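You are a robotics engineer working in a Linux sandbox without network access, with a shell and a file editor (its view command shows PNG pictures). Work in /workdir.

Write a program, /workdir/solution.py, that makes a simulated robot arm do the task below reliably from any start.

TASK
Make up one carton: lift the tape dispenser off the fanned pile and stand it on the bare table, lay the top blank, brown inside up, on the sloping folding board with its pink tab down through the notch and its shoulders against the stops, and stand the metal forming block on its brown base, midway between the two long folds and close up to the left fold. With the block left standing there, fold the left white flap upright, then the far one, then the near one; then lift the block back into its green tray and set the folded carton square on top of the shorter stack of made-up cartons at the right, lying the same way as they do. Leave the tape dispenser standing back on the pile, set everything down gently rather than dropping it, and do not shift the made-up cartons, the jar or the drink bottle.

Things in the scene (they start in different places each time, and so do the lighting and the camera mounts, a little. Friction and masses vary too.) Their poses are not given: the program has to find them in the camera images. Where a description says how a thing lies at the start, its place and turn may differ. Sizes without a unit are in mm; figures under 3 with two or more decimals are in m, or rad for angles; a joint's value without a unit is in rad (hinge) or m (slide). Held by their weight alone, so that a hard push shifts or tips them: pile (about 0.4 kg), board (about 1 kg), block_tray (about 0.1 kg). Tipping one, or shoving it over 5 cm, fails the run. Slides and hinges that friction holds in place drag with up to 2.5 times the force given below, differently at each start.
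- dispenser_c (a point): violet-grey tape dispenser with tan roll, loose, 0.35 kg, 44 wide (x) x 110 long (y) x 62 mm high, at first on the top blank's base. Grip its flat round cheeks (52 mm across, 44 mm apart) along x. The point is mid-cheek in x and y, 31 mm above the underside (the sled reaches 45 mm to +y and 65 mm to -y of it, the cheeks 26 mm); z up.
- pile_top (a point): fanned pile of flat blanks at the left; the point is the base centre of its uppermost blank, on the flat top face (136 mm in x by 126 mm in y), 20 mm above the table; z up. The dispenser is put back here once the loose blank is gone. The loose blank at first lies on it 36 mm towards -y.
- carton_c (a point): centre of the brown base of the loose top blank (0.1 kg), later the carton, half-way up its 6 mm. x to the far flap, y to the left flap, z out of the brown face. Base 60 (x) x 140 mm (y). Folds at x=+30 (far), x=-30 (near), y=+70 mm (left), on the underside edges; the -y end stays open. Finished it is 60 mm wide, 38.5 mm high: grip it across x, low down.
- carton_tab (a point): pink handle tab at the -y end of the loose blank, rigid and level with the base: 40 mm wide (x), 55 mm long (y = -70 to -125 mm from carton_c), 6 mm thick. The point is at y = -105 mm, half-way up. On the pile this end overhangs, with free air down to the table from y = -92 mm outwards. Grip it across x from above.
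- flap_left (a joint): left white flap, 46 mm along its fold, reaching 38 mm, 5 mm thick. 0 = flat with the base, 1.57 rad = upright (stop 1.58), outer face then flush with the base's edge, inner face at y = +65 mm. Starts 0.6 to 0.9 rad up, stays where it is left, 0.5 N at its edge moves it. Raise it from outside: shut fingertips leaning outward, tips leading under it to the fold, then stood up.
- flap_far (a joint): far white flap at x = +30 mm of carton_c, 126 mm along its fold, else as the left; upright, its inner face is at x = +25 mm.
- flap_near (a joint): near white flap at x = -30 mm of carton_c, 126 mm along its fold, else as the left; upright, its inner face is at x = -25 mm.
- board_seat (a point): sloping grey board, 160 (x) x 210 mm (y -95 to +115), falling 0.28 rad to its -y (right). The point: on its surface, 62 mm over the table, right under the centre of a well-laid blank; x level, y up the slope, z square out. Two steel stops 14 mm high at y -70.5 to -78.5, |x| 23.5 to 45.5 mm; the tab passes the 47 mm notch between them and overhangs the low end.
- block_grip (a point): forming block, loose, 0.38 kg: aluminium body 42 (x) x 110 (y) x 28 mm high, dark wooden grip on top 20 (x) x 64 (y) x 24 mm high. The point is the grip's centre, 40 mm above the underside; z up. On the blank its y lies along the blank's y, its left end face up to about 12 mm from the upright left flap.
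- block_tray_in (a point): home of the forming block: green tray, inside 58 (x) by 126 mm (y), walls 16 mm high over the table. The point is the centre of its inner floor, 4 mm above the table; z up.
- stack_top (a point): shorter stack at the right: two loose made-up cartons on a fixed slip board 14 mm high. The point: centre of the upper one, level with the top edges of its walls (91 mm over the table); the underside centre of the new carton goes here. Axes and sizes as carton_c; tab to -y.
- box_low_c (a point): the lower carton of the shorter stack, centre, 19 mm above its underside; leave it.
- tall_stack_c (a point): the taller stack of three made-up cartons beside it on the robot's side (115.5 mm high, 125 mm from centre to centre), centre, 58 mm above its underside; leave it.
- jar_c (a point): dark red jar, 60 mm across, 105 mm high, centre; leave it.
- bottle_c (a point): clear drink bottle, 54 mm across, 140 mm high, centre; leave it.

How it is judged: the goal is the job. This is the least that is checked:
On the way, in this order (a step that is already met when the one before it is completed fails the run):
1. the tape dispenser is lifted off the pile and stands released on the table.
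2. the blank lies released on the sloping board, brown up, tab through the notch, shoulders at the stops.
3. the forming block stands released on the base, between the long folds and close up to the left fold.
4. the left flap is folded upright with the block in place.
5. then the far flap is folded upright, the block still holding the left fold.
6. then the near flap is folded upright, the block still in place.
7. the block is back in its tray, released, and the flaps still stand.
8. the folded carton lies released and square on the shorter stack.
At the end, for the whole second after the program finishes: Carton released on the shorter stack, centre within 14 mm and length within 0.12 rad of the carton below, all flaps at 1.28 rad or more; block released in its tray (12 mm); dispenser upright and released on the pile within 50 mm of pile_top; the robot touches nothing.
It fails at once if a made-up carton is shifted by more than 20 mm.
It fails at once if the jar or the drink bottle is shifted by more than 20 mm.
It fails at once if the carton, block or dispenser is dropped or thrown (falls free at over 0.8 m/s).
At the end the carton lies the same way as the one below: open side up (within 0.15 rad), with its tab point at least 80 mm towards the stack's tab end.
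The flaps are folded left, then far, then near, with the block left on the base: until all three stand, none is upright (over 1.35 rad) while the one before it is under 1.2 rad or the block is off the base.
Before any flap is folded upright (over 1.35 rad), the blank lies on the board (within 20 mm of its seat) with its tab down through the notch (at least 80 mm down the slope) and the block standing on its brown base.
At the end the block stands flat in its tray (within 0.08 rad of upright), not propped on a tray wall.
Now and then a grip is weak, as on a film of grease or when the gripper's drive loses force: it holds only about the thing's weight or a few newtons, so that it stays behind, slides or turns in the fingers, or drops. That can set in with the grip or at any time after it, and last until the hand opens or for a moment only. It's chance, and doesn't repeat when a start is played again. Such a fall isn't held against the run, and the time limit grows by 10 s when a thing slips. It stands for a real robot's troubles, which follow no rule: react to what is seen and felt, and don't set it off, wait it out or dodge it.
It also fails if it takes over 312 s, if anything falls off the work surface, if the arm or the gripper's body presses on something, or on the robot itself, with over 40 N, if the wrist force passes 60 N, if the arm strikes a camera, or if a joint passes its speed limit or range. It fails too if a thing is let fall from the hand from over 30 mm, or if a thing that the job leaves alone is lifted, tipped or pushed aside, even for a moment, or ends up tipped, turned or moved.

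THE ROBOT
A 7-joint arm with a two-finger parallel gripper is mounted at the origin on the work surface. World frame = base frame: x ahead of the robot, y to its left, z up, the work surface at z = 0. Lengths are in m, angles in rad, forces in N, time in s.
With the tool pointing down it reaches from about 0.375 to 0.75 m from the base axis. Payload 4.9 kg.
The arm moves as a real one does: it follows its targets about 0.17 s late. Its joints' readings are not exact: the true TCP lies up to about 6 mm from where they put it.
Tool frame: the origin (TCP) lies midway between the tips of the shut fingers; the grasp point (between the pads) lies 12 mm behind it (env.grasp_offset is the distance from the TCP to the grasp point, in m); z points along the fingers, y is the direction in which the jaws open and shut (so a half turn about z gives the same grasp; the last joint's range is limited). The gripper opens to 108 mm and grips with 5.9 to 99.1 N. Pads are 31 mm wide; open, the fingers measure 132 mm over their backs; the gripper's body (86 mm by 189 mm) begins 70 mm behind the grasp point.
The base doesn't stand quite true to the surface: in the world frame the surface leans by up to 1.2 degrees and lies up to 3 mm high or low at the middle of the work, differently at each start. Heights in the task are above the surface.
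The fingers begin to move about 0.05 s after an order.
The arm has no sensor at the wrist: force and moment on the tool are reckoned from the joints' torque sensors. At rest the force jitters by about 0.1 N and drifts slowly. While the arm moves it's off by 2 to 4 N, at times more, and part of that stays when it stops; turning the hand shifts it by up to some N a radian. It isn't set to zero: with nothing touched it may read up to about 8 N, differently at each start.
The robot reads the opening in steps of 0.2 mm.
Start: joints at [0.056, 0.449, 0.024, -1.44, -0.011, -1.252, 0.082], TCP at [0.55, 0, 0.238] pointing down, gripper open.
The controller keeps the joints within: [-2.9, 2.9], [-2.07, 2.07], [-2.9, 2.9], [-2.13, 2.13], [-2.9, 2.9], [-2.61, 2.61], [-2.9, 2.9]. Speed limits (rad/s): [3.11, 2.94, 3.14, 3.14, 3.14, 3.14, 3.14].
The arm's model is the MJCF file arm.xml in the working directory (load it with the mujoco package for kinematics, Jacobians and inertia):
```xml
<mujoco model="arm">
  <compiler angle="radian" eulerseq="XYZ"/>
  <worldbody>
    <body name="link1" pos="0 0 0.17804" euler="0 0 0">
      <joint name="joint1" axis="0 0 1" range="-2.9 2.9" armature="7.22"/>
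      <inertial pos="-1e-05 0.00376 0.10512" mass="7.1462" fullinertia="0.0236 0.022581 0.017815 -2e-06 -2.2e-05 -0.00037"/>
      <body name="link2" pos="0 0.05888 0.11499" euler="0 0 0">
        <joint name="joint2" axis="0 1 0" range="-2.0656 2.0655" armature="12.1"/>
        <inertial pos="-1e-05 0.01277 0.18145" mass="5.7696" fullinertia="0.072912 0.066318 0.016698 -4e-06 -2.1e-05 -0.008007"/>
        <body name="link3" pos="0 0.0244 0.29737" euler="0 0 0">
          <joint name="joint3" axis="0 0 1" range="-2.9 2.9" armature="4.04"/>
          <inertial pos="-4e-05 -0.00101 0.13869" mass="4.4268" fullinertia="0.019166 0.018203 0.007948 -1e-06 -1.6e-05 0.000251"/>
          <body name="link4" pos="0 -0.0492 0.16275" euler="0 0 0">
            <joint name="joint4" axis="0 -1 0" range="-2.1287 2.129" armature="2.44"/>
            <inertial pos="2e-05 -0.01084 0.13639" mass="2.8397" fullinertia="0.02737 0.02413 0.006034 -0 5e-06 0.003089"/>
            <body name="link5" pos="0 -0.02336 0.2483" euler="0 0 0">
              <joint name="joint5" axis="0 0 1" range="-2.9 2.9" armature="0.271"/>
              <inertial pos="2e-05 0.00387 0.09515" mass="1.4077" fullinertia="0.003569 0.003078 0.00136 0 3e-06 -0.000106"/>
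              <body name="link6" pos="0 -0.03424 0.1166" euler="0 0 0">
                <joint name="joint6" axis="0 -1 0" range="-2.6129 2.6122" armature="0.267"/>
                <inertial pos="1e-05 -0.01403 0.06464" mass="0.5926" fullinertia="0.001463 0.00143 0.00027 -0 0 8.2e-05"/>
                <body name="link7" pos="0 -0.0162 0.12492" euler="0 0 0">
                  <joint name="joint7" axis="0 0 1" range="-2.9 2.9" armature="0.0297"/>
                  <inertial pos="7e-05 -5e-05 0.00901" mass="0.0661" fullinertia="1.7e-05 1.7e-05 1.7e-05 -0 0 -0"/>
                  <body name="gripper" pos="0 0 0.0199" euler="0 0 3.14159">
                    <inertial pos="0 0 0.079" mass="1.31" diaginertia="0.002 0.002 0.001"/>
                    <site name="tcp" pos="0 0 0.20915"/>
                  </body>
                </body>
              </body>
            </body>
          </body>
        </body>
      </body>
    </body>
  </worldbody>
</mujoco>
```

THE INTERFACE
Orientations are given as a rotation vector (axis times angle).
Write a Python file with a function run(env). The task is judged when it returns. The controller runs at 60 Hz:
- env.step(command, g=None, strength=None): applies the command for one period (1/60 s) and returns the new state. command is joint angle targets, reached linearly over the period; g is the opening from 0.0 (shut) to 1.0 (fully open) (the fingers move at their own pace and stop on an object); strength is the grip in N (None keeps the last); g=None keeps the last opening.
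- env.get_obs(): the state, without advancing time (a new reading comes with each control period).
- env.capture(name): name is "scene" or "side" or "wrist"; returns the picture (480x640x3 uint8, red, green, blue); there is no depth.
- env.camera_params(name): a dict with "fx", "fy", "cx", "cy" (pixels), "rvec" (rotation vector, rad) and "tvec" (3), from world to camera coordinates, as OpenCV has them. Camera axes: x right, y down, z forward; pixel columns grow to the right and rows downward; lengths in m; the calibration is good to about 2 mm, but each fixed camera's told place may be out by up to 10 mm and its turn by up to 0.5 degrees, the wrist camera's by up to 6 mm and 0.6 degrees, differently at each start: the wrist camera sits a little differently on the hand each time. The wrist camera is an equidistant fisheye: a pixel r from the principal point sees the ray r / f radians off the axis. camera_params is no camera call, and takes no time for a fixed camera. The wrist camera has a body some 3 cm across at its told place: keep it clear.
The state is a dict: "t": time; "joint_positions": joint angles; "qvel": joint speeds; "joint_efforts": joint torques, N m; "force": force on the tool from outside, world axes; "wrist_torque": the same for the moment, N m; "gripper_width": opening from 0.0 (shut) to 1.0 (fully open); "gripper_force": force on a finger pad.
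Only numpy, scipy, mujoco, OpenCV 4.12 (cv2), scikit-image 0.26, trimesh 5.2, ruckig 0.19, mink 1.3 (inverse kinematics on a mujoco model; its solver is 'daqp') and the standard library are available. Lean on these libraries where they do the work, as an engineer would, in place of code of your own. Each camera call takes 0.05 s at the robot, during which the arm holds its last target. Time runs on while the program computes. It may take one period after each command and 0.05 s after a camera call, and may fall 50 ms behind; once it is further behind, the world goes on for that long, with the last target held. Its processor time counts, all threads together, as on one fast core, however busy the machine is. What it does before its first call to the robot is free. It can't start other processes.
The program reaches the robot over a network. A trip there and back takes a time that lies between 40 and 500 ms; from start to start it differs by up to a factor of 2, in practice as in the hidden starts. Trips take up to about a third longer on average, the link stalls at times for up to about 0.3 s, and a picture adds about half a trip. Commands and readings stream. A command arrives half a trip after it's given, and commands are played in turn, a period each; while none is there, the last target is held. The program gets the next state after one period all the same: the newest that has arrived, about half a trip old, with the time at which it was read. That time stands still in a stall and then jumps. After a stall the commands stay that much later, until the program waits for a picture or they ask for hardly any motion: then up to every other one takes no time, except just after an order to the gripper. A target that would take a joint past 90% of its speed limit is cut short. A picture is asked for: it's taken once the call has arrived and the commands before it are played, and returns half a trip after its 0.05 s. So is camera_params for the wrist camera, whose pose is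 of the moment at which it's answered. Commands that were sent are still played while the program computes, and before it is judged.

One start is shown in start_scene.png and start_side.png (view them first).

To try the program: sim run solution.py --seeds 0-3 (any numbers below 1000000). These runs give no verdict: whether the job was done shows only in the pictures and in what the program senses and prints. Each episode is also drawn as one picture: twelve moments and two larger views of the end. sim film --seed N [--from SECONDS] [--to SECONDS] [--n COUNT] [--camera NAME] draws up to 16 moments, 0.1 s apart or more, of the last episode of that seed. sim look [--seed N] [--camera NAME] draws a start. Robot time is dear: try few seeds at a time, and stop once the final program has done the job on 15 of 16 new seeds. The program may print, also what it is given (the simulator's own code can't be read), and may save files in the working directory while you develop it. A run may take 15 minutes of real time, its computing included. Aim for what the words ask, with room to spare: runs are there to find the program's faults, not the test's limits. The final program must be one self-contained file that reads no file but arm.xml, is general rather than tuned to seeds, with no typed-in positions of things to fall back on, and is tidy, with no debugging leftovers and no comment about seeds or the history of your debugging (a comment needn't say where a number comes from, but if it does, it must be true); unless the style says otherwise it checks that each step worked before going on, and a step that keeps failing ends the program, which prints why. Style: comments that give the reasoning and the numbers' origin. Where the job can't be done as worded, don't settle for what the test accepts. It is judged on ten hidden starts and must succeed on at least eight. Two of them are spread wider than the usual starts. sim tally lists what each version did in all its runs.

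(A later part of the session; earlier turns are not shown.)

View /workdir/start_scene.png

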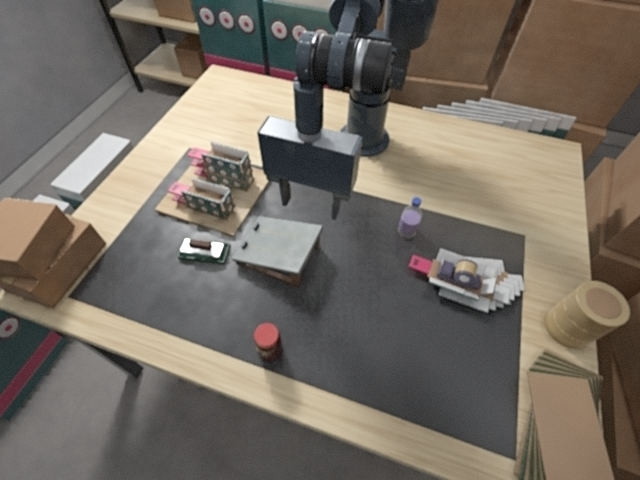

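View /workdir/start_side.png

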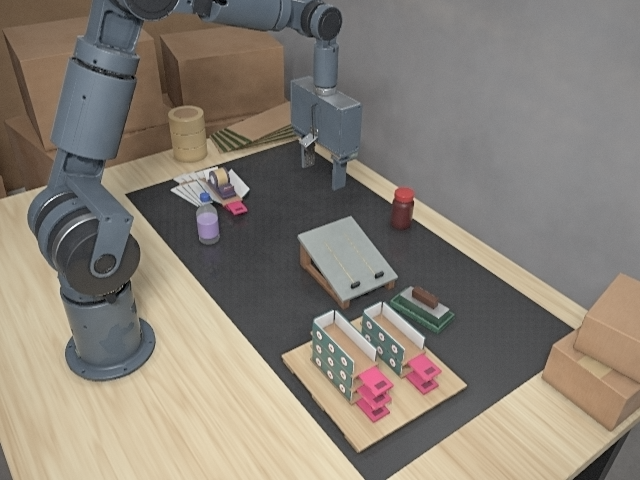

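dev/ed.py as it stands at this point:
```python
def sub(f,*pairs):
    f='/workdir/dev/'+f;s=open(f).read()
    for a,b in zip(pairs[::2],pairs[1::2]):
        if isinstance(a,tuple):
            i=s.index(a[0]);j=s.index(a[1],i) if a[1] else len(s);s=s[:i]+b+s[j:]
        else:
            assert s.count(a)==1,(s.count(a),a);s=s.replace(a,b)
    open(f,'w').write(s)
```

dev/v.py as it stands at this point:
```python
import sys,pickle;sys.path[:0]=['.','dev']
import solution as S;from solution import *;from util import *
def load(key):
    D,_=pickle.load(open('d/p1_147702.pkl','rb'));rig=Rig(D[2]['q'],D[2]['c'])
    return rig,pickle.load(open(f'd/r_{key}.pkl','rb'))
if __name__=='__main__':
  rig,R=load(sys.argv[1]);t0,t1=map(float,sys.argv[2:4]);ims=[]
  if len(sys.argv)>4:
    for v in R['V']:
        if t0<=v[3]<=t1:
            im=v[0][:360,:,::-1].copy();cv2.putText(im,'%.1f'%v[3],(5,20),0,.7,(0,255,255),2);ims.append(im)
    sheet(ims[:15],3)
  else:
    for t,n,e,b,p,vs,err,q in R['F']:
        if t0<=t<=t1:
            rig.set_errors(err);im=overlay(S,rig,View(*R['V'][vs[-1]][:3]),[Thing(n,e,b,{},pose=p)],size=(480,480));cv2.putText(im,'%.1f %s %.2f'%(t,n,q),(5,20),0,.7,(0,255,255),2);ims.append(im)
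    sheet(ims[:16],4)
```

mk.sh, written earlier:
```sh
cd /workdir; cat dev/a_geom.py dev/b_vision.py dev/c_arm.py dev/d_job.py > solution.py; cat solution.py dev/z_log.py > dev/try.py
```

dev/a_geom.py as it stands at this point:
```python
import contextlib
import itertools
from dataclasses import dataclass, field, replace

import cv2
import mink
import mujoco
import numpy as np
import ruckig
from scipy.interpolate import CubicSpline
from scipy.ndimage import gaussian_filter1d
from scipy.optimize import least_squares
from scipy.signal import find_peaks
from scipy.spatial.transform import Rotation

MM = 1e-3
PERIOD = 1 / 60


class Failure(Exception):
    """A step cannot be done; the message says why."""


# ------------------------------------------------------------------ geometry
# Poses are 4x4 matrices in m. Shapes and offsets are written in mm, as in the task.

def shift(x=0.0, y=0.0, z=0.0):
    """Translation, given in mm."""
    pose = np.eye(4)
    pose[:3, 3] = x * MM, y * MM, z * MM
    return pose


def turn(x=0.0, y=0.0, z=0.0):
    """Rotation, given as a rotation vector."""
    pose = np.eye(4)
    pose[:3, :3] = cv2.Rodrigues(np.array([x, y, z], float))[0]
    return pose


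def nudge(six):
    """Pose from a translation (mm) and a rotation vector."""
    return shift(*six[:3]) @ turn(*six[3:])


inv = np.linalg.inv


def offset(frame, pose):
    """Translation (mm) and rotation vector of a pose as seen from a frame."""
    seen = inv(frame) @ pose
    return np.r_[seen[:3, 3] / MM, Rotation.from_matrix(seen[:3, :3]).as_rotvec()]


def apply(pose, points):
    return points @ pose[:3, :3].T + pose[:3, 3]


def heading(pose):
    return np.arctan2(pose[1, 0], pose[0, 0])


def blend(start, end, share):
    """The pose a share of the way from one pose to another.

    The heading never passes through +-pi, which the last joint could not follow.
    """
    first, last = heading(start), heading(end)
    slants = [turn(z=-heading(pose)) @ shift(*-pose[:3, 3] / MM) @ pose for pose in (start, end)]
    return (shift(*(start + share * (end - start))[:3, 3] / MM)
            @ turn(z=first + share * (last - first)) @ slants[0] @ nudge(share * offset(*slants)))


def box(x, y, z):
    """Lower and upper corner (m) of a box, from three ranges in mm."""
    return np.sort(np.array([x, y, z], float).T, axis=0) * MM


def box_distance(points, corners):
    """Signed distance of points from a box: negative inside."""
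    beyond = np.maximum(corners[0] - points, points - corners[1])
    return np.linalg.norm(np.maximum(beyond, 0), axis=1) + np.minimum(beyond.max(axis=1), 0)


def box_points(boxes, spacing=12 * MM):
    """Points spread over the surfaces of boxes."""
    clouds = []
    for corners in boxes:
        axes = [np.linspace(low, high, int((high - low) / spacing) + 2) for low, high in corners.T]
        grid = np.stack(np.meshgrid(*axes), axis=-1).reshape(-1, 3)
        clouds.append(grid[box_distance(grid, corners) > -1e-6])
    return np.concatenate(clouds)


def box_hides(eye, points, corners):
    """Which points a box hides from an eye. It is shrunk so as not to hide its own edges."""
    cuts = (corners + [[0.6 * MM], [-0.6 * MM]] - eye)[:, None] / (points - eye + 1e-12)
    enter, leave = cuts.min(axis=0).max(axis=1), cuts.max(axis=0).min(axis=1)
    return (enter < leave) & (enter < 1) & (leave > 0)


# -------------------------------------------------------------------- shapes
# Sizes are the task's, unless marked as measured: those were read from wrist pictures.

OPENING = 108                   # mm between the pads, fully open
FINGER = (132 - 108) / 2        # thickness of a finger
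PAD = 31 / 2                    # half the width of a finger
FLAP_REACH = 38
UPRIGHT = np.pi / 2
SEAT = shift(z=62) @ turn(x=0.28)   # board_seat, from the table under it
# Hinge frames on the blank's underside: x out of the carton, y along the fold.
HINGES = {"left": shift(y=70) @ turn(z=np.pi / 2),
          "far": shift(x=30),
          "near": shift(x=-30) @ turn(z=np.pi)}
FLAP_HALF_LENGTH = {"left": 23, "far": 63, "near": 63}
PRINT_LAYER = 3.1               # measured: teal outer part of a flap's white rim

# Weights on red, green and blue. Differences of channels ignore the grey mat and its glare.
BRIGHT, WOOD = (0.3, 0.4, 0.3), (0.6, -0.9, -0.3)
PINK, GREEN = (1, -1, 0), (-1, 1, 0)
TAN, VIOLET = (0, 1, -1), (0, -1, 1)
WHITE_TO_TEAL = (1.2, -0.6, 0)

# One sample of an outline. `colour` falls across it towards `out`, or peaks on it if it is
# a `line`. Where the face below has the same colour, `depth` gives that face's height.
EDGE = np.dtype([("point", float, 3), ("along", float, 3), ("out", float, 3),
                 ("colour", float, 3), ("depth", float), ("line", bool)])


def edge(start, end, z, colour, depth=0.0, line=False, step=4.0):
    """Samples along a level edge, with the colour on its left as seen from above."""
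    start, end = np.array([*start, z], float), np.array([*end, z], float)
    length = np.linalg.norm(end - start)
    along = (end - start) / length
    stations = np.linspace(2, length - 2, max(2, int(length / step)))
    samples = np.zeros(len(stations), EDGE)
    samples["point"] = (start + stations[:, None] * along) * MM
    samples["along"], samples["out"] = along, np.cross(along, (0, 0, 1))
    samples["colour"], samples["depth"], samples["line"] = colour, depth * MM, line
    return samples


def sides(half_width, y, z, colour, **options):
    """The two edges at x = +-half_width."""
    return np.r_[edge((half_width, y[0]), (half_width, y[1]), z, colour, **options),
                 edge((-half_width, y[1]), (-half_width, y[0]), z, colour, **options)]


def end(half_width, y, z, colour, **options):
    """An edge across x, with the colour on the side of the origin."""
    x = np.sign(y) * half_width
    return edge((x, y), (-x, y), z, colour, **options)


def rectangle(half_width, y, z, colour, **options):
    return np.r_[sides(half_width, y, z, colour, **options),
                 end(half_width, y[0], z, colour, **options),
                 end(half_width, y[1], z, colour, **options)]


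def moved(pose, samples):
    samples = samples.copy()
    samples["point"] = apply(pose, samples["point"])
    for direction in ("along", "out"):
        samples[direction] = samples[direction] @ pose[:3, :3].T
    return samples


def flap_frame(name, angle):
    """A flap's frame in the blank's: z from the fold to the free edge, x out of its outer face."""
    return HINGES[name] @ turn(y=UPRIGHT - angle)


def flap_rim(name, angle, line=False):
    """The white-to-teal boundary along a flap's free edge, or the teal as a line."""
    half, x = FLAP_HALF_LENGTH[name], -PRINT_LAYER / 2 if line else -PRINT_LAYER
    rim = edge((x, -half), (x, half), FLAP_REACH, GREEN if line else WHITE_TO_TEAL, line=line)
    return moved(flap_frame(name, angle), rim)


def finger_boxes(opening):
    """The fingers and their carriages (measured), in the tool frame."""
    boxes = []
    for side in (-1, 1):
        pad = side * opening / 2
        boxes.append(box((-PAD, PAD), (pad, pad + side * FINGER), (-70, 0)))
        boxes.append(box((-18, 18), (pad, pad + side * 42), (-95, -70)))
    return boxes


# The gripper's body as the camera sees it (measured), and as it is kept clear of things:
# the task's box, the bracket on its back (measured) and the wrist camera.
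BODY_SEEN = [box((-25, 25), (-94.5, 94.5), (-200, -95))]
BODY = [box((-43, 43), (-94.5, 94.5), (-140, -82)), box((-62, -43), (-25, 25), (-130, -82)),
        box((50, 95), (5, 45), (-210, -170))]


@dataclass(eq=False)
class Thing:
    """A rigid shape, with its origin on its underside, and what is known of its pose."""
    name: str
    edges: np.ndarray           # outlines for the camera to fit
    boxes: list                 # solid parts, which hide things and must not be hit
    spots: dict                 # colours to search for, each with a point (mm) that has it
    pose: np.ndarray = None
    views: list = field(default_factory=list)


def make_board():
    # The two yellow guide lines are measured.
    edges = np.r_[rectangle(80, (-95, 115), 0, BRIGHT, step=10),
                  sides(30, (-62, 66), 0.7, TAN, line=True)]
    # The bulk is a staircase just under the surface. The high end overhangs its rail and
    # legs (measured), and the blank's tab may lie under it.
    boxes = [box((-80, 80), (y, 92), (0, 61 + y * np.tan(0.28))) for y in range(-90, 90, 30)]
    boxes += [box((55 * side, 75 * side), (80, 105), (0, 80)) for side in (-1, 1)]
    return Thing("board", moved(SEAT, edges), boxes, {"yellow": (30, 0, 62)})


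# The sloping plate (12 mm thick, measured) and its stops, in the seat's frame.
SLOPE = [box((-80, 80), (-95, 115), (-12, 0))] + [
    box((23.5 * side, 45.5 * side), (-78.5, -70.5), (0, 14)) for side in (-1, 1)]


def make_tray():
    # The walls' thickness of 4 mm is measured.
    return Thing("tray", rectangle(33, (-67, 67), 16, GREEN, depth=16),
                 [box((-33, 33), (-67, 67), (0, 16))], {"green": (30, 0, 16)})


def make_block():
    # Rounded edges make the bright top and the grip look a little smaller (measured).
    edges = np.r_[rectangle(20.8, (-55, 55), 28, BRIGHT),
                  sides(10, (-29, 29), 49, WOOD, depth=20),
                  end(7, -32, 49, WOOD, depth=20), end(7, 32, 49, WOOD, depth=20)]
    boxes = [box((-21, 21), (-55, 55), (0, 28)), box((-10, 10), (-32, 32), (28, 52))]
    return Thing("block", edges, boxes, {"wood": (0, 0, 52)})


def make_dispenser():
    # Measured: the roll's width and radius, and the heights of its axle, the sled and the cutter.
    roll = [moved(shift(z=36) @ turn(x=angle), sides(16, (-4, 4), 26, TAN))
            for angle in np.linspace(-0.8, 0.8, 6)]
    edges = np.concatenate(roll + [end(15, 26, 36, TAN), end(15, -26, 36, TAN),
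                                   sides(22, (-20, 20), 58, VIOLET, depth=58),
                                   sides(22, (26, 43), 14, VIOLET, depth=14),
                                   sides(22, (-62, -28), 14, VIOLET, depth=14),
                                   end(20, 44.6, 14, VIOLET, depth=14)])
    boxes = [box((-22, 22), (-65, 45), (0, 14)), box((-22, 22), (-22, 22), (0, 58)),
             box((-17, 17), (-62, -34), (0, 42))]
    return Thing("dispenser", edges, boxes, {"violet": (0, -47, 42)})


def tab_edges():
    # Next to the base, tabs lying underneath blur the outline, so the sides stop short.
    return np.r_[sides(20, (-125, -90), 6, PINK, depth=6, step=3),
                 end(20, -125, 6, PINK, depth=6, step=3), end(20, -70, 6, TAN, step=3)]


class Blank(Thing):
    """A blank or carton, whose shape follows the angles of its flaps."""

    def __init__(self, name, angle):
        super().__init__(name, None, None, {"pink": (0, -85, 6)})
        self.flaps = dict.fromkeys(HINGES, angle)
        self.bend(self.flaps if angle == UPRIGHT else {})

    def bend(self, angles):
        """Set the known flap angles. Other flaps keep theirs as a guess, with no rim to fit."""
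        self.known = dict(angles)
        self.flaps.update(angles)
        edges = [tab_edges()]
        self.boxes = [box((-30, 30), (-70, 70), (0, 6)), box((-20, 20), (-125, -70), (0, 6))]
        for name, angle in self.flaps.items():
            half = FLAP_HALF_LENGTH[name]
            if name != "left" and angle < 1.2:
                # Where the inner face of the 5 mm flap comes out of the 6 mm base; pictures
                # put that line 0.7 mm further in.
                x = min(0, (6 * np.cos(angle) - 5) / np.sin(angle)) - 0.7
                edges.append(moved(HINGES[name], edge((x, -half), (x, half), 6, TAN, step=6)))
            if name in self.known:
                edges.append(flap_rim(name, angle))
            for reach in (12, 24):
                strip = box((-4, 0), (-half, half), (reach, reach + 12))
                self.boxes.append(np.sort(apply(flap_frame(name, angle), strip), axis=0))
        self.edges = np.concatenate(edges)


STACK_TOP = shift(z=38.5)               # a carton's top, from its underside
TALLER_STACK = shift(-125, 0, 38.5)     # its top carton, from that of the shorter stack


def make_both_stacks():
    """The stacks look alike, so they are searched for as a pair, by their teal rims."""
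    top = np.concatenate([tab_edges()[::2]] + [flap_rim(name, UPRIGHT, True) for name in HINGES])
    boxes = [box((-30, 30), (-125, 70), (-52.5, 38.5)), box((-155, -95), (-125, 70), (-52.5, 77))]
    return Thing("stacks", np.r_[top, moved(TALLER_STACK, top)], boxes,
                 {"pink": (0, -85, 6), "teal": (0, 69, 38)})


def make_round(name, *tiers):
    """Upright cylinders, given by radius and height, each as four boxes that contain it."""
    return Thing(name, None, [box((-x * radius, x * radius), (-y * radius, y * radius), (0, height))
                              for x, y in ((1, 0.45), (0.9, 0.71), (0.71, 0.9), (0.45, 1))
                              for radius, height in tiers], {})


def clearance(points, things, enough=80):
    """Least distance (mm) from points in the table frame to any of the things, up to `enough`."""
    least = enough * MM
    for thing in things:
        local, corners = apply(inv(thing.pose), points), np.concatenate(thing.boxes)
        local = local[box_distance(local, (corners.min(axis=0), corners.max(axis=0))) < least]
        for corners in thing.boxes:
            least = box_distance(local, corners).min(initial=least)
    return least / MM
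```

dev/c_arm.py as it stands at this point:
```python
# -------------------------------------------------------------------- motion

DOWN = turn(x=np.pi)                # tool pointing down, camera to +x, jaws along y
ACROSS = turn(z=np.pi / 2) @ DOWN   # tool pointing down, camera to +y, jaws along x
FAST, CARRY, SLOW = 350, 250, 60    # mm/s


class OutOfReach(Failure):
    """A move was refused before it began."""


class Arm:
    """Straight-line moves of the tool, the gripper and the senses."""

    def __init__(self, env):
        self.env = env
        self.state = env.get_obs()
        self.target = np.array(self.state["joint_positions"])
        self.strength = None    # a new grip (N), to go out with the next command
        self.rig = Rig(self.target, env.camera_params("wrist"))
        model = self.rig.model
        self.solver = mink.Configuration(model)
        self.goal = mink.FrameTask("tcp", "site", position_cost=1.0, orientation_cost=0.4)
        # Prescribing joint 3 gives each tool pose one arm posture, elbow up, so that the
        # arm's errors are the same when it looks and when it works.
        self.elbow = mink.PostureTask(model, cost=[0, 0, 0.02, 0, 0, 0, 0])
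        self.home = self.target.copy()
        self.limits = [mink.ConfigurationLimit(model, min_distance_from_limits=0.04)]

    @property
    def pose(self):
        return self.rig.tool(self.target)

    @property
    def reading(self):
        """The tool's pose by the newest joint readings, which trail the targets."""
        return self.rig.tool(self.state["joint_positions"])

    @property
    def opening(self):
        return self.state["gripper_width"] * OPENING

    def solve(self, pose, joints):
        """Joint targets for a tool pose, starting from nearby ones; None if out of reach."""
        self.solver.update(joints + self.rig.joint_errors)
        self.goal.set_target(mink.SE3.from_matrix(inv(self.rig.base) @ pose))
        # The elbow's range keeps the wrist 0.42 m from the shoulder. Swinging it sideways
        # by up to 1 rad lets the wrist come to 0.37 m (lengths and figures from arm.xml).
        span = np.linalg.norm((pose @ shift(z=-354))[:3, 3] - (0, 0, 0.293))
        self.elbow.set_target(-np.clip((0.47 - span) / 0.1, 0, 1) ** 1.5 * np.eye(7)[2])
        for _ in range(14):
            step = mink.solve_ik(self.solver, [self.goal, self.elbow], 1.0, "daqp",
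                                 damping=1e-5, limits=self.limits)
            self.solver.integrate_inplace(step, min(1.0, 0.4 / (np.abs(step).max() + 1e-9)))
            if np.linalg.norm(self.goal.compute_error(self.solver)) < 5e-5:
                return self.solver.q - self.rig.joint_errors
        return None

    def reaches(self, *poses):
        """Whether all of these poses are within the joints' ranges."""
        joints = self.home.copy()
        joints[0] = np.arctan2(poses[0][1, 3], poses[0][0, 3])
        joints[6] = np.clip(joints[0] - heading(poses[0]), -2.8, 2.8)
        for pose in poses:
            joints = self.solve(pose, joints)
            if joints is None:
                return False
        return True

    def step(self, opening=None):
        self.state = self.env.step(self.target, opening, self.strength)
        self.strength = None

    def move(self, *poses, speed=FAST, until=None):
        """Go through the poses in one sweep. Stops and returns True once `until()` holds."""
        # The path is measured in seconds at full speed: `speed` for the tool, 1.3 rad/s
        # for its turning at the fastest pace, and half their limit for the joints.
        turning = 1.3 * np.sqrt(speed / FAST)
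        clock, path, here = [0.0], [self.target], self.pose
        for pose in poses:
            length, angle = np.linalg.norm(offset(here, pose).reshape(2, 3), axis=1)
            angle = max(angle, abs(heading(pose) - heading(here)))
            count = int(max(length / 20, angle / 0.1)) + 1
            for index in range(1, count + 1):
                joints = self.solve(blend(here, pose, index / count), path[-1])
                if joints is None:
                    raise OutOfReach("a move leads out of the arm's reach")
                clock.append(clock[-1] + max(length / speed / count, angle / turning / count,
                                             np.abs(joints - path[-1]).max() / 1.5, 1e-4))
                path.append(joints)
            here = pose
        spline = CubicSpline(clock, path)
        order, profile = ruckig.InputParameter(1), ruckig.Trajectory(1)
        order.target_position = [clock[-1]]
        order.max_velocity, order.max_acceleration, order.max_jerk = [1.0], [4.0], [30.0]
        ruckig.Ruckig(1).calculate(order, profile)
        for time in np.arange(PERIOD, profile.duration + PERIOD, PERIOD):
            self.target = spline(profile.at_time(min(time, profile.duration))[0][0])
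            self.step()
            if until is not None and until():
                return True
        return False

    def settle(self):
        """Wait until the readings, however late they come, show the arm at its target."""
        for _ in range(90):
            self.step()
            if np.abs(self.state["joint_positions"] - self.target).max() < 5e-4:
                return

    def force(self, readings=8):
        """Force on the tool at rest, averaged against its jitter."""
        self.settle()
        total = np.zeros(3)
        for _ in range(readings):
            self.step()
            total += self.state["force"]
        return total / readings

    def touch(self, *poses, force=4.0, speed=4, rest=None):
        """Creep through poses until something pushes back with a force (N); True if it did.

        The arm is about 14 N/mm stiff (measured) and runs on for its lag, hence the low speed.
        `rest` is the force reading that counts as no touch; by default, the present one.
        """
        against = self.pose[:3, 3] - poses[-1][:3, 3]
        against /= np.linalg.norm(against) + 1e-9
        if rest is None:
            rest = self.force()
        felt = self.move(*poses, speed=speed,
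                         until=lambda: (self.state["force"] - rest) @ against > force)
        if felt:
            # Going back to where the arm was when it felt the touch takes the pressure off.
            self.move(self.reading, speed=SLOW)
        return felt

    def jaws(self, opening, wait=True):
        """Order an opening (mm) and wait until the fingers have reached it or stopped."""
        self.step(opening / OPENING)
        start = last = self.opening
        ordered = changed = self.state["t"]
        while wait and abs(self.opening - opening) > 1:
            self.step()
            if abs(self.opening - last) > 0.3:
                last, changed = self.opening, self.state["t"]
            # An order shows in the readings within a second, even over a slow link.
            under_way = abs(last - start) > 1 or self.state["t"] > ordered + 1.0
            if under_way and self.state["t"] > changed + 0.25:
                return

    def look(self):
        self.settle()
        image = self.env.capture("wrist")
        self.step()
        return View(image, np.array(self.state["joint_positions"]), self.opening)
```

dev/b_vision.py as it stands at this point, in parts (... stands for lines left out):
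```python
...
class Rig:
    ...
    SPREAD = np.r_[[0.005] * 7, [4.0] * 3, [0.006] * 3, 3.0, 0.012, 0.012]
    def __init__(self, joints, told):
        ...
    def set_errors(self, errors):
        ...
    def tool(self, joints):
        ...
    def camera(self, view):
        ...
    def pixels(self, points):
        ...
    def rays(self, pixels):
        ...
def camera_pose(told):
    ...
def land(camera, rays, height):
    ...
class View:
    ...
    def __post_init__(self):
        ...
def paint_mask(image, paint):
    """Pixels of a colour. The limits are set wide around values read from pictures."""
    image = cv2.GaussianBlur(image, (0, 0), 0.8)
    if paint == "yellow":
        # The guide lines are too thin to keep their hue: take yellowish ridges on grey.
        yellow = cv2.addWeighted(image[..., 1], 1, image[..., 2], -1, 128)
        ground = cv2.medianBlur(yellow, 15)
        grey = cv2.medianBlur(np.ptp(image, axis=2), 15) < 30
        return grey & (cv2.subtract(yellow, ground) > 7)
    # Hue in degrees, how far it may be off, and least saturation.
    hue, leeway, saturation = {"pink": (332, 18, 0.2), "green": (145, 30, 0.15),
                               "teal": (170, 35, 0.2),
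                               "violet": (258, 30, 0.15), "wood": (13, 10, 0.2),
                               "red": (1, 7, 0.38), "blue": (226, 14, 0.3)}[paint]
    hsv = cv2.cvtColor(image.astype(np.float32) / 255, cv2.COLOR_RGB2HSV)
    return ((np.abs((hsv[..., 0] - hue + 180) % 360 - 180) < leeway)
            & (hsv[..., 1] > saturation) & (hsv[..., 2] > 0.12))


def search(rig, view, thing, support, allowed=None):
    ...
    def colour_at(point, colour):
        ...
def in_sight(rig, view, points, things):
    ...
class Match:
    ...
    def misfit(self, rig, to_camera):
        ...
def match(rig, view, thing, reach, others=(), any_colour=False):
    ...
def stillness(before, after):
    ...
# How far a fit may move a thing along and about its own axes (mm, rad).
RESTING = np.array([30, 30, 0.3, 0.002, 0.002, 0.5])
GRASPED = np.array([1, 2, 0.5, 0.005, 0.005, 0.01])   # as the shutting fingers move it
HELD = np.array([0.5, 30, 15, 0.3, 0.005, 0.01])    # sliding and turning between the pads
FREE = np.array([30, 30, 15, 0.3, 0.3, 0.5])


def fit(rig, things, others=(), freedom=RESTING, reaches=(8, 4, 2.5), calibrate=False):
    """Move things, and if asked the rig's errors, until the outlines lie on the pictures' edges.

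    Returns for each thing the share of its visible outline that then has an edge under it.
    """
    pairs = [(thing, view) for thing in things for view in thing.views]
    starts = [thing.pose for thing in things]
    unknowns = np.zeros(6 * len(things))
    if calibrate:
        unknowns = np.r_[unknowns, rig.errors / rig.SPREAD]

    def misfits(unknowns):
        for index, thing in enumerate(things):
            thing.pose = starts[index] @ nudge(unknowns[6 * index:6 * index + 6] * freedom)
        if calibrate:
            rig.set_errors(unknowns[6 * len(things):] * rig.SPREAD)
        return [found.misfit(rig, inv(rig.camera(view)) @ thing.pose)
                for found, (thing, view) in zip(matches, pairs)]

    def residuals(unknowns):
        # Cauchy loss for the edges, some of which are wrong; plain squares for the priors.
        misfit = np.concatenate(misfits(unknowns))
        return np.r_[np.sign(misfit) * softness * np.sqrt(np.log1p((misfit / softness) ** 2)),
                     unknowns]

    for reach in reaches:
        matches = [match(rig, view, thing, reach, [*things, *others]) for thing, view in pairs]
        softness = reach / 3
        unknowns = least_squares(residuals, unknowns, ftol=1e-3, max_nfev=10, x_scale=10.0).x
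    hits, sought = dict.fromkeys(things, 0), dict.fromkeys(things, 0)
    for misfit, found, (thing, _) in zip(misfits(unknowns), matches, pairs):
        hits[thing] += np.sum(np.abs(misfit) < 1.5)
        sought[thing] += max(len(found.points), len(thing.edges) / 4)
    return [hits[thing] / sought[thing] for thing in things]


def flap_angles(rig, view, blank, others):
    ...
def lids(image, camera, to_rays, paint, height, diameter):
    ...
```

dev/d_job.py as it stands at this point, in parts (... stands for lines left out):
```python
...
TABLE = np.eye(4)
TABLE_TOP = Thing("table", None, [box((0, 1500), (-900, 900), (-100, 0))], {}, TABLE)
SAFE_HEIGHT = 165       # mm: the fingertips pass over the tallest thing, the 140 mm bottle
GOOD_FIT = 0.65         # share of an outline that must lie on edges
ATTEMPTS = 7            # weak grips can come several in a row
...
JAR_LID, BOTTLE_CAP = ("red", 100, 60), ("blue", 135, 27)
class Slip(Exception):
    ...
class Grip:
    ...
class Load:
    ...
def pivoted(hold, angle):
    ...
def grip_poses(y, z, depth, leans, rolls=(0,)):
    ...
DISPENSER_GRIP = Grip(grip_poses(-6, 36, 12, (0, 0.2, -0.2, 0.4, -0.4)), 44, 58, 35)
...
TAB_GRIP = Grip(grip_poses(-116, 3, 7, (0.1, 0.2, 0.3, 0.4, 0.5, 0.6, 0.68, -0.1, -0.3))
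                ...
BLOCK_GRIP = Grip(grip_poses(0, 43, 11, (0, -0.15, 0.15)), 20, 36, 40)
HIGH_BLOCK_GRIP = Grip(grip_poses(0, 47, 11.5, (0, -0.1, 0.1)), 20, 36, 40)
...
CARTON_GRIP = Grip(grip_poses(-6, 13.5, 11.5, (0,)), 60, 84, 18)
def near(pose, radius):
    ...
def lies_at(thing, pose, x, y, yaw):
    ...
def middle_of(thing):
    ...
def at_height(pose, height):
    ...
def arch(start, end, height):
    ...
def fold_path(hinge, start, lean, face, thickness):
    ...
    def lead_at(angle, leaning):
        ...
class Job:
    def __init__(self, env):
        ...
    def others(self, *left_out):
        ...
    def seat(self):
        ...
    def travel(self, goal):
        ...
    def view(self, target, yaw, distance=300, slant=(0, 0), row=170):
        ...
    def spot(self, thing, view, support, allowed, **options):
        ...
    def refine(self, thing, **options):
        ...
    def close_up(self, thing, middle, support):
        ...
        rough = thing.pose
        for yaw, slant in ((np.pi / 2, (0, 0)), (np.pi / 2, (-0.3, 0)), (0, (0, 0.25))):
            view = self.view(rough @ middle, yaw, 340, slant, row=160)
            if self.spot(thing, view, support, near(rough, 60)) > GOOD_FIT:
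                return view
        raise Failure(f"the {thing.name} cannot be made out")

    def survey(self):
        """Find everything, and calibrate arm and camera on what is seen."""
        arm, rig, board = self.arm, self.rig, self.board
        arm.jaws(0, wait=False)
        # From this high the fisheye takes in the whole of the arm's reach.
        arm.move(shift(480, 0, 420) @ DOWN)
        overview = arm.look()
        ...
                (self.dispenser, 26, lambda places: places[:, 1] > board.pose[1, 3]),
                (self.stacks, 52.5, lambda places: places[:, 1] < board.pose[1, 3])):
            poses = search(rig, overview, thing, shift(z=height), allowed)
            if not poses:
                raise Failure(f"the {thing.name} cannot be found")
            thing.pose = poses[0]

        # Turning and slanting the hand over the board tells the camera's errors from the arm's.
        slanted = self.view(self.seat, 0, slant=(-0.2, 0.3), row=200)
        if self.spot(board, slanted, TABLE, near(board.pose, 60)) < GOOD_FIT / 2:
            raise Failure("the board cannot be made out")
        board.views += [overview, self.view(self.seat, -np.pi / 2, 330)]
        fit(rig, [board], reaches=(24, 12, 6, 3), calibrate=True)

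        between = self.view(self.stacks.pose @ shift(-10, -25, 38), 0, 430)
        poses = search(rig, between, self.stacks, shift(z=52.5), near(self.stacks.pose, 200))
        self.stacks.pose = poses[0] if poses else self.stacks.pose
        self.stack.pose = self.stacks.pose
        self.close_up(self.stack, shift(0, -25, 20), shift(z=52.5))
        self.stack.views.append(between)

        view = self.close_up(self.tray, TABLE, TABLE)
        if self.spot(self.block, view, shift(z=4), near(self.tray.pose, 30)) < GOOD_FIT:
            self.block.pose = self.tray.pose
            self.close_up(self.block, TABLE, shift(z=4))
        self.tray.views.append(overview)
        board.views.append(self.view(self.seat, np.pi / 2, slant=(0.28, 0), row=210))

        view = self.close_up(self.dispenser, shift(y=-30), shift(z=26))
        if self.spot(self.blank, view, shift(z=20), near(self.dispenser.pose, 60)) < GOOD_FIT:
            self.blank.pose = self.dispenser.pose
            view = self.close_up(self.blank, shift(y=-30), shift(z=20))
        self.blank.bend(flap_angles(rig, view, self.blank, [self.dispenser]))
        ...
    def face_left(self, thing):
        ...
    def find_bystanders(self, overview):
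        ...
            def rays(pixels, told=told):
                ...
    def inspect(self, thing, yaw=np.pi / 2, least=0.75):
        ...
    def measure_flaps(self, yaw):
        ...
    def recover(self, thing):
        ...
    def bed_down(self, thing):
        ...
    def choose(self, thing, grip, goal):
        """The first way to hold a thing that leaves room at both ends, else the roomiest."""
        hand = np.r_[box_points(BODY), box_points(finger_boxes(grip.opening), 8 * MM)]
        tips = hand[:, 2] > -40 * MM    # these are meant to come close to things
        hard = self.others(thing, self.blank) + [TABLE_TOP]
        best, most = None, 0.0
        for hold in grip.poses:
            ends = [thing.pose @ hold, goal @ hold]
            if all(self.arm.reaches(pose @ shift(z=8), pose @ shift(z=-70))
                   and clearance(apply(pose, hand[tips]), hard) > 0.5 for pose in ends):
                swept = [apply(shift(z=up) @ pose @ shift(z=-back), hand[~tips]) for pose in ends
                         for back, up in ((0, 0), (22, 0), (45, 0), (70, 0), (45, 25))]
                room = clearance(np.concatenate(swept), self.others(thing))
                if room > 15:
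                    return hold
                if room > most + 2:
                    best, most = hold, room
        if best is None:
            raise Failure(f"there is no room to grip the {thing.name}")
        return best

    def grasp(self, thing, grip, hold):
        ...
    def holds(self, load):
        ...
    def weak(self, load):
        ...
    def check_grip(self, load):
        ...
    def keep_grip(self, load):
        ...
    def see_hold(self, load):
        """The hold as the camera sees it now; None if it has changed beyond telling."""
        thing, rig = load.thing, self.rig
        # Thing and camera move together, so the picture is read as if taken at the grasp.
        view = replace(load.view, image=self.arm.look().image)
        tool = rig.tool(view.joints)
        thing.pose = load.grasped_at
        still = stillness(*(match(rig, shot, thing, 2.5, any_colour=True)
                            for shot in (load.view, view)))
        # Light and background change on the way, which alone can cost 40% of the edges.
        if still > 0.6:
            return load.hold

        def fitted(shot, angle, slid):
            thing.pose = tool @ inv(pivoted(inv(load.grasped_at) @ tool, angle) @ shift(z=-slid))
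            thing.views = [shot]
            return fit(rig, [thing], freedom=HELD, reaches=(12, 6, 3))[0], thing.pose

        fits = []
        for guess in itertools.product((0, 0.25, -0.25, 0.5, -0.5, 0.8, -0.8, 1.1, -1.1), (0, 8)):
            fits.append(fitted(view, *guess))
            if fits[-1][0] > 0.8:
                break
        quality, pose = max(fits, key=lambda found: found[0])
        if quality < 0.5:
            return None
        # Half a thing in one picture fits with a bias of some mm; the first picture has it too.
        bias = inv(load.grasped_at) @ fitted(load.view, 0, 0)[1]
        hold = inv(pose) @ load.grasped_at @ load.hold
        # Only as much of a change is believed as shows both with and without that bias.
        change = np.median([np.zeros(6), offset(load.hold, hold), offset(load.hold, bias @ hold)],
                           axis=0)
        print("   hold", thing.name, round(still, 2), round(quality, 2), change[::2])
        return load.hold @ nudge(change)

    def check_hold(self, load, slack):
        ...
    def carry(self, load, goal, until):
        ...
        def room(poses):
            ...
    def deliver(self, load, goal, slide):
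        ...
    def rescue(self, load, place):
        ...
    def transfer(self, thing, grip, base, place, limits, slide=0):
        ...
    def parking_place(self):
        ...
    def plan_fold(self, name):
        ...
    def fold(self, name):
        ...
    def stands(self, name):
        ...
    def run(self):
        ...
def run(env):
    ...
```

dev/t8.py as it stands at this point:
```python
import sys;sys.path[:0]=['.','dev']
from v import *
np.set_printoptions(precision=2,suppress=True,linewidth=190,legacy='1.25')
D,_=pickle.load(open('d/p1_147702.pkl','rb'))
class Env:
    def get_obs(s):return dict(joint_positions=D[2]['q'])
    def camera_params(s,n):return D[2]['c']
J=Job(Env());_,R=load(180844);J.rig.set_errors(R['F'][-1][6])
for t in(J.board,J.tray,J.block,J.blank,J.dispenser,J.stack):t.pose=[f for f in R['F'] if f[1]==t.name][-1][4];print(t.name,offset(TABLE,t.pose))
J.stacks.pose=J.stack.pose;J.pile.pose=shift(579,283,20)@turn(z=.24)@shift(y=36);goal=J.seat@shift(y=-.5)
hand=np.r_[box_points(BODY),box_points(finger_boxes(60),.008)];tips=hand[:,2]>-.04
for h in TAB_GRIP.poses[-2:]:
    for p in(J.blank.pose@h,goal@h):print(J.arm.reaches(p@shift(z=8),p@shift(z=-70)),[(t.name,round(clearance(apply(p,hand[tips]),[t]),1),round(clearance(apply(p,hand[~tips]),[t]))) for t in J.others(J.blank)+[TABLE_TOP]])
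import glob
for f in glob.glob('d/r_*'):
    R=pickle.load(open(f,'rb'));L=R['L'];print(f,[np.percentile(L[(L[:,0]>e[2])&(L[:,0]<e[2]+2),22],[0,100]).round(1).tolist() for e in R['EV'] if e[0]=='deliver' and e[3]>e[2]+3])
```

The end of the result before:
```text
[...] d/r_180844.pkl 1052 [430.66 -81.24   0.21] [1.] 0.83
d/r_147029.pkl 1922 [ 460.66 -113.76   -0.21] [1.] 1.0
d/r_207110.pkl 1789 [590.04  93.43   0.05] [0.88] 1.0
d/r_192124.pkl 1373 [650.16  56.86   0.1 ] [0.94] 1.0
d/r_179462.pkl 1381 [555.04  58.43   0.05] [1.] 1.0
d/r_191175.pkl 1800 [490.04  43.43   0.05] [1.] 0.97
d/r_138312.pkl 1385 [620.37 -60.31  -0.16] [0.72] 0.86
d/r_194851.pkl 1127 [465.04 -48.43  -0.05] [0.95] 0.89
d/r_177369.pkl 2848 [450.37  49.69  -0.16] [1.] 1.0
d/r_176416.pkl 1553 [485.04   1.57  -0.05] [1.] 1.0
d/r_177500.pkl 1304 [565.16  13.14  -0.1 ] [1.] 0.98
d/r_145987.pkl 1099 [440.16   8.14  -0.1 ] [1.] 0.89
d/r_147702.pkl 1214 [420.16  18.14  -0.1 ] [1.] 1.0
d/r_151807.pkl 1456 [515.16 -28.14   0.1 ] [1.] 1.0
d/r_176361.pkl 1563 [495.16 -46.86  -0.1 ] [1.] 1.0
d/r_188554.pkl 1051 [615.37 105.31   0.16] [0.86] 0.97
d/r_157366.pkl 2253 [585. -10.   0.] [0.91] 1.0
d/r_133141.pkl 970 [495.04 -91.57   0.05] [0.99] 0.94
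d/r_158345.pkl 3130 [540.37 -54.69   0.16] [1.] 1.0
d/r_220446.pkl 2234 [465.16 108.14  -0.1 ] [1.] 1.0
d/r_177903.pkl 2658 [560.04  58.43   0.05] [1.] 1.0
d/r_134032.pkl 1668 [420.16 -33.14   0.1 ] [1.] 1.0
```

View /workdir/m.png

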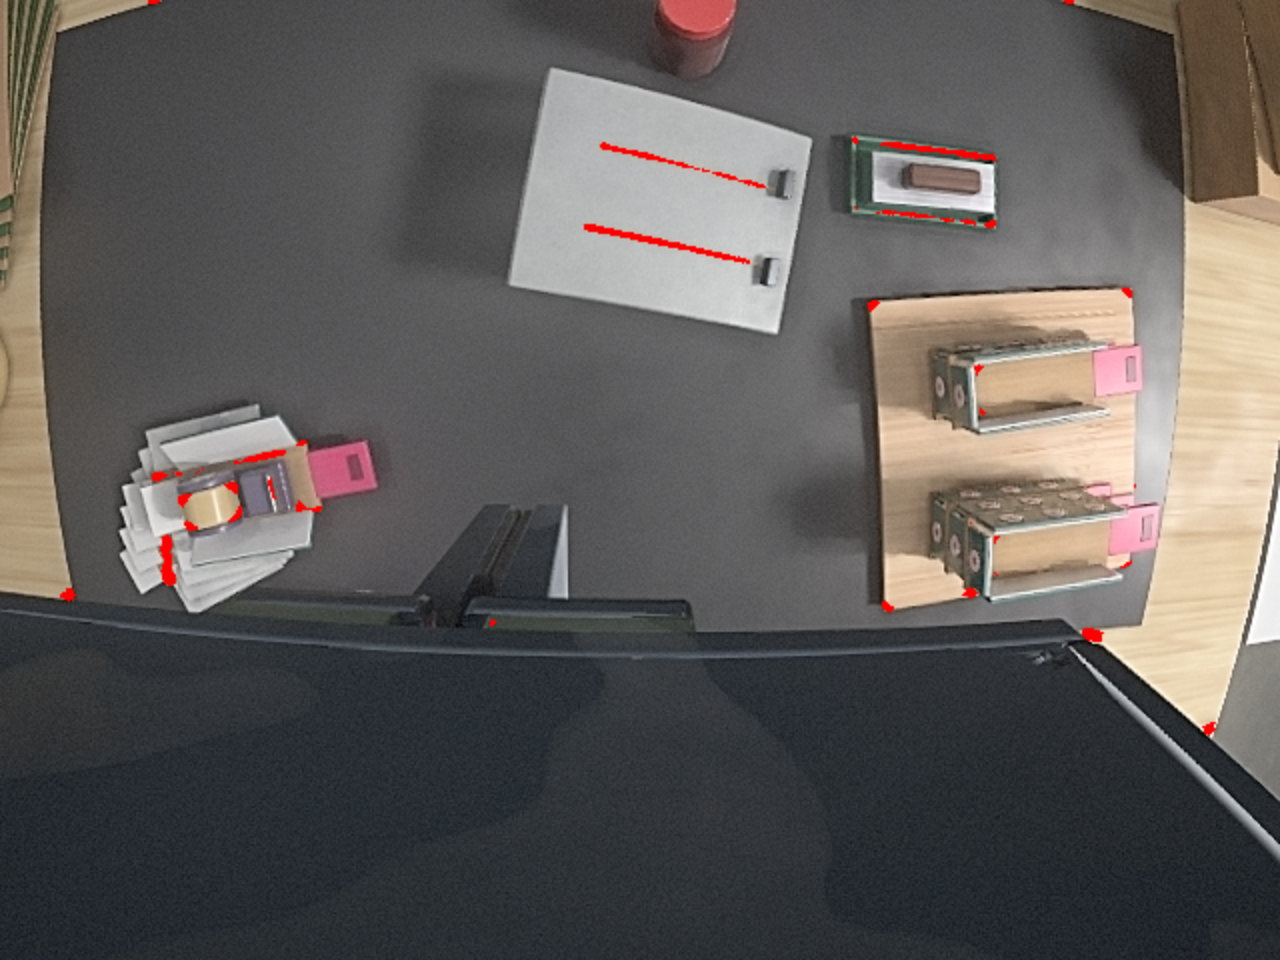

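```bash
cd /workdir/dev; python - <<'E'
from ed import sub
sub('a_geom.py','import CubicSpline','import PchipInterpolator')
sub('c_arm.py','spline = CubicSpline(clock, path)','spline = PchipInterpolator(clock, path)     # smooth, and never overshoots a waypoint')
sub('b_vision.py','''    hsv = cv2.cvtColor(image.astype(np.float32) / 255, cv2.COLOR_RGB2HSV)
''','''    # The light's tint is taken out, judged by the grey mat and whatever else is nearly grey.
    sample = image[:300:4, ::4].reshape(-1, 3) + 1.0
    shares = sample / sample.max(axis=1, keepdims=True)
    tint = np.median(np.r_[shares[shares.min(axis=1) > 0.8], np.ones((1, 3))], axis=0)
    hsv = cv2.cvtColor((image / tint / 255).astype(np.float32), cv2.COLOR_RGB2HSV)
''','"violet": (258, 30, 0.15)','"violet": (265, 35, 0.08)',
'reaches=(8, 4, 2.5), calibrate=False):','reaches=(8, 4, 2.5), calibrate=False,\n        first_matches=None):',
'''    Returns for each thing the share''','''    Edges are sought anew within each of `reaches`, unless given for the first round.
    Returns for each thing the share''',
'''        matches = [match(rig, view, thing, reach, [*things, *others]) for thing, view in pairs]
        softness = reach / 3''','''        matches = first_matches or [match(rig, view, thing, reach, [*things, *others])
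                                    for thing, view in pairs]
        first_matches, softness = None, reach / 3''')
sub('d_job.py',('        # Turning and slanting','        between ='),'''        self.calibrate(overview)

''','    def survey(self):','''    def calibrate(self, overview):
        """Turn and slant the hand over the board, to tell the camera's errors from the arm's."""
        rig, board = self.rig, self.board
        views, matches = [], []
        for shot in (None, (0, 300, (-0.2, 0.3), 200), (-np.pi / 2, 330), (np.pi / 2, 330)):
            view = overview if shot is None else self.view(self.seat, *shot)
            # Uncalibrated views can disagree by 20 mm, so the board is found anew in each.
            if self.spot(board, view, TABLE, near(board.pose, 60), freedom=FREE) < GOOD_FIT:
                raise Failure("the board cannot be made out")
            views.append(view)
            matches.append(match(rig, view, board, 3))
            board.pose = shift(*board.pose[:2, 3] / MM) @ turn(z=heading(board.pose))
        board.views = views
        if fit(rig, [board], reaches=(30, 6, 3), calibrate=True, first_matches=matches)[0] < 0.85:
            raise Failure("the views of the board disagree, so the camera is not calibrated")

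    def survey(self):''',
'''self.view(self.stacks.pose @ shift(-10, -25, 38), 0, 430)''','''self.view(self.stacks.pose @ shift(0, -25, 38), 1.0, 440, (0, 0.15))''',
'''        board.views.append(self.view(self.seat, np.pi / 2, slant=(0.28, 0), row=210))''','''        # This view has the hand's attitude for the work on the board.
        board.views.append(self.view(self.seat, np.pi / 2, slant=(0.28, 0), row=210))''',
'''        fits = []
        for guess''','''        quality, first = fitted(load.view, 0, 0)
        if quality < 0.5:
            return load.hold    # too little of it shows to judge by
        fits = []
        for guess''','fitted(load.view, 0, 0)[1]','first',
'''        for hold in grip.poses:
''','''        for hold in sorted(grip.poses, key=lambda hold: (thing.pose @ hold)[1, 0] < 0):
''','''        """The first way to hold a thing that leaves room at both ends, else the roomiest."""''','''        """The first way to hold a thing that leaves room at both ends, else the roomiest.

        Ways with the camera at the left come first, as it then sees most of a held blank.
        """''')
E
cd ..; sh dev/mk.sh; cat > dev/t9.py <<'E'
import sys,glob;sys.path[:0]=['.','dev']
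from v import *
np.set_printoptions(precision=2,suppress=True,linewidth=190,legacy='1.25')
D,_=pickle.load(open('d/p1_147702.pkl','rb'))
class Env:
    def get_obs(s):return dict(joint_positions=D[2]['q'])
    def camera_params(s,n):return D[2]['c']
for f in sorted(glob.glob('d/r_*'))[int(sys.argv[1])::4]:
    R=load(f[4:-4])[1];J=Job(Env());rig=J.rig;V=[View(*v[:3]) for v in R['V'][:8]]
    J.board.pose=search(rig,V[0],J.board,TABLE)[0];out=[]
    for t,h,al in((J.tray,0,None),(J.dispenser,26,lambda p:p[:,1]>J.board.pose[1,3]),(J.stacks,52.5,lambda p:p[:,1]<J.board.pose[1,3])):
        p=search(rig,V[0],t,shift(z=h),al)[0];ref=[x[4] for x in R['F'] if x[1]==t.name.replace('stacks','shorter stack') and x[0]<23]
        out.append(round(np.linalg.norm(p[:2,3]-ref[-1][:2,3])*1e3) if ref else p[:2,3])
    if len(V)==8:
        it=iter([V[1],V[2],V[6]]);J.view=lambda *a:next(it)
        try:J.calibrate(V[0]);out.append((rig.errors-R['F'][-1][6])[7:10])
        except Failure as e:out.append(e)
        rig.set_errors(R['F'][-1][6]);cov=[]
        for t,i in((J.tray,5),(J.block,5),(J.dispenser,7),(J.dispenser,0),(J.blank,7),(J.stack,4)):
            P=[x[4] for x in R['F'] if x[1]==t.name and x[0]<23][-1];(k,s),=t.spots.items()
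            u=rig.pixels(apply(inv(rig.camera(V[i]))@P,np.array(s)*MM)).round().astype(int);cov.append(paint_mask(V[i].image,k)[u[1]-2:u[1]+3,u[0]-2:u[0]+3].mean())
        out.append(np.array(cov))
    print(f,*out)
E
export OMP_NUM_THREADS=1; for i in 0 1 2 3; do python dev/t9.py $i & done; wait
```

```text
UNDEFINED side
ATTR? SPREAD
d/r_145987.pkl 8 7 6 [0.31 0.38 0.8 ] [1. 1. 1. 1. 1. 1.]
d/r_157366.pkl 16 11 18 [-0.45  0.44 -0.57] [0.6 1.  1.  1.  1.  1. ]
d/r_177369.pkl 11 8 10 [0.05 0.54 0.14] [1. 1. 1. 1. 1. 1.]
d/r_180844.pkl 10 12 10 [-0.07  1.   -0.9 ] [0.8 1.  1.  1.  1.  1. ]
d/r_192124.pkl 9 8 6 [-0.3   0.58 -0.58] [1. 1. 1. 1. 1. 1.]
d/r_134032.pkl 14 14 11 [-0.07 -0.16  0.82] [1. 1. 1. 1. 1. 1.]
d/r_147702.pkl 13 6 12 [ 0.91 -0.12  0.44] [0.56 0.   1.   1.   1.   1.  ]
d/r_176361.pkl 10 13 9 [-0.23  0.42  0.16] [1. 1. 1. 1. 1. 1.]
d/r_177903.pkl 11 15 10 [-0.37  0.21 -0.23] [1. 1. 1. 1. 1. 1.]
d/r_188554.pkl 14 20 15 [-0.18  0.32 -0.7 ] [1. 1. 1. 1. 1. 1.]
d/r_207110.pkl 8 10 2 [ 0.05  0.04 -0.54] [1. 1. 1. 1. 1. 1.]
d/r_133141.pkl 7 20 9 [10.61  8.89 -4.46] [0.76 1.   1.   0.   1.   1.  ]
d/r_147029.pkl 7 3 9 [-0.78  0.81 -0.27] [1. 1. 1. 1. 1. 1.]
d/r_158345.pkl 10 5 10 [-0.25  0.22  0.25] [1. 1. 1. 1. 1. 1.]
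d/r_177500.pkl 5 12 5 [-0.36  1.09 -0.76] [1. 1. 1. 1. 1. 1.]
d/r_187172.pkl 13 13 16 [-0.23  0.7   0.52] [1. 1. 1. 1. 1. 1.]
d/r_194851.pkl 16 15 13 [-1.01  0.93 -0.46] [1. 1. 1. 1. 1. 1.]
d/r_138312.pkl [ 0.65 -0.26] [0.4  0.33] [ 0.5  -0.34]
d/r_151807.pkl 10 12 11 [0.31 0.56 0.02] [1. 1. 1. 1. 1. 1.]
d/r_176416.pkl 11 8 17 [0.47 0.15 0.03] [0.68 1.   1.   1.   1.   1.  ]
d/r_179462.pkl 15 10 17 [-0.16  0.9  -0.84] [1. 1. 1. 1. 1. 1.]
d/r_191175.pkl 12 11 144 [-0.79  0.6  -0.45] [1. 1. 1. 1. 1. 1.]
d/r_220446.pkl 7 7 8 [ 0.08 -0.09 -0.14] [1.  0.8 1.  1.  1.  1. ]
```

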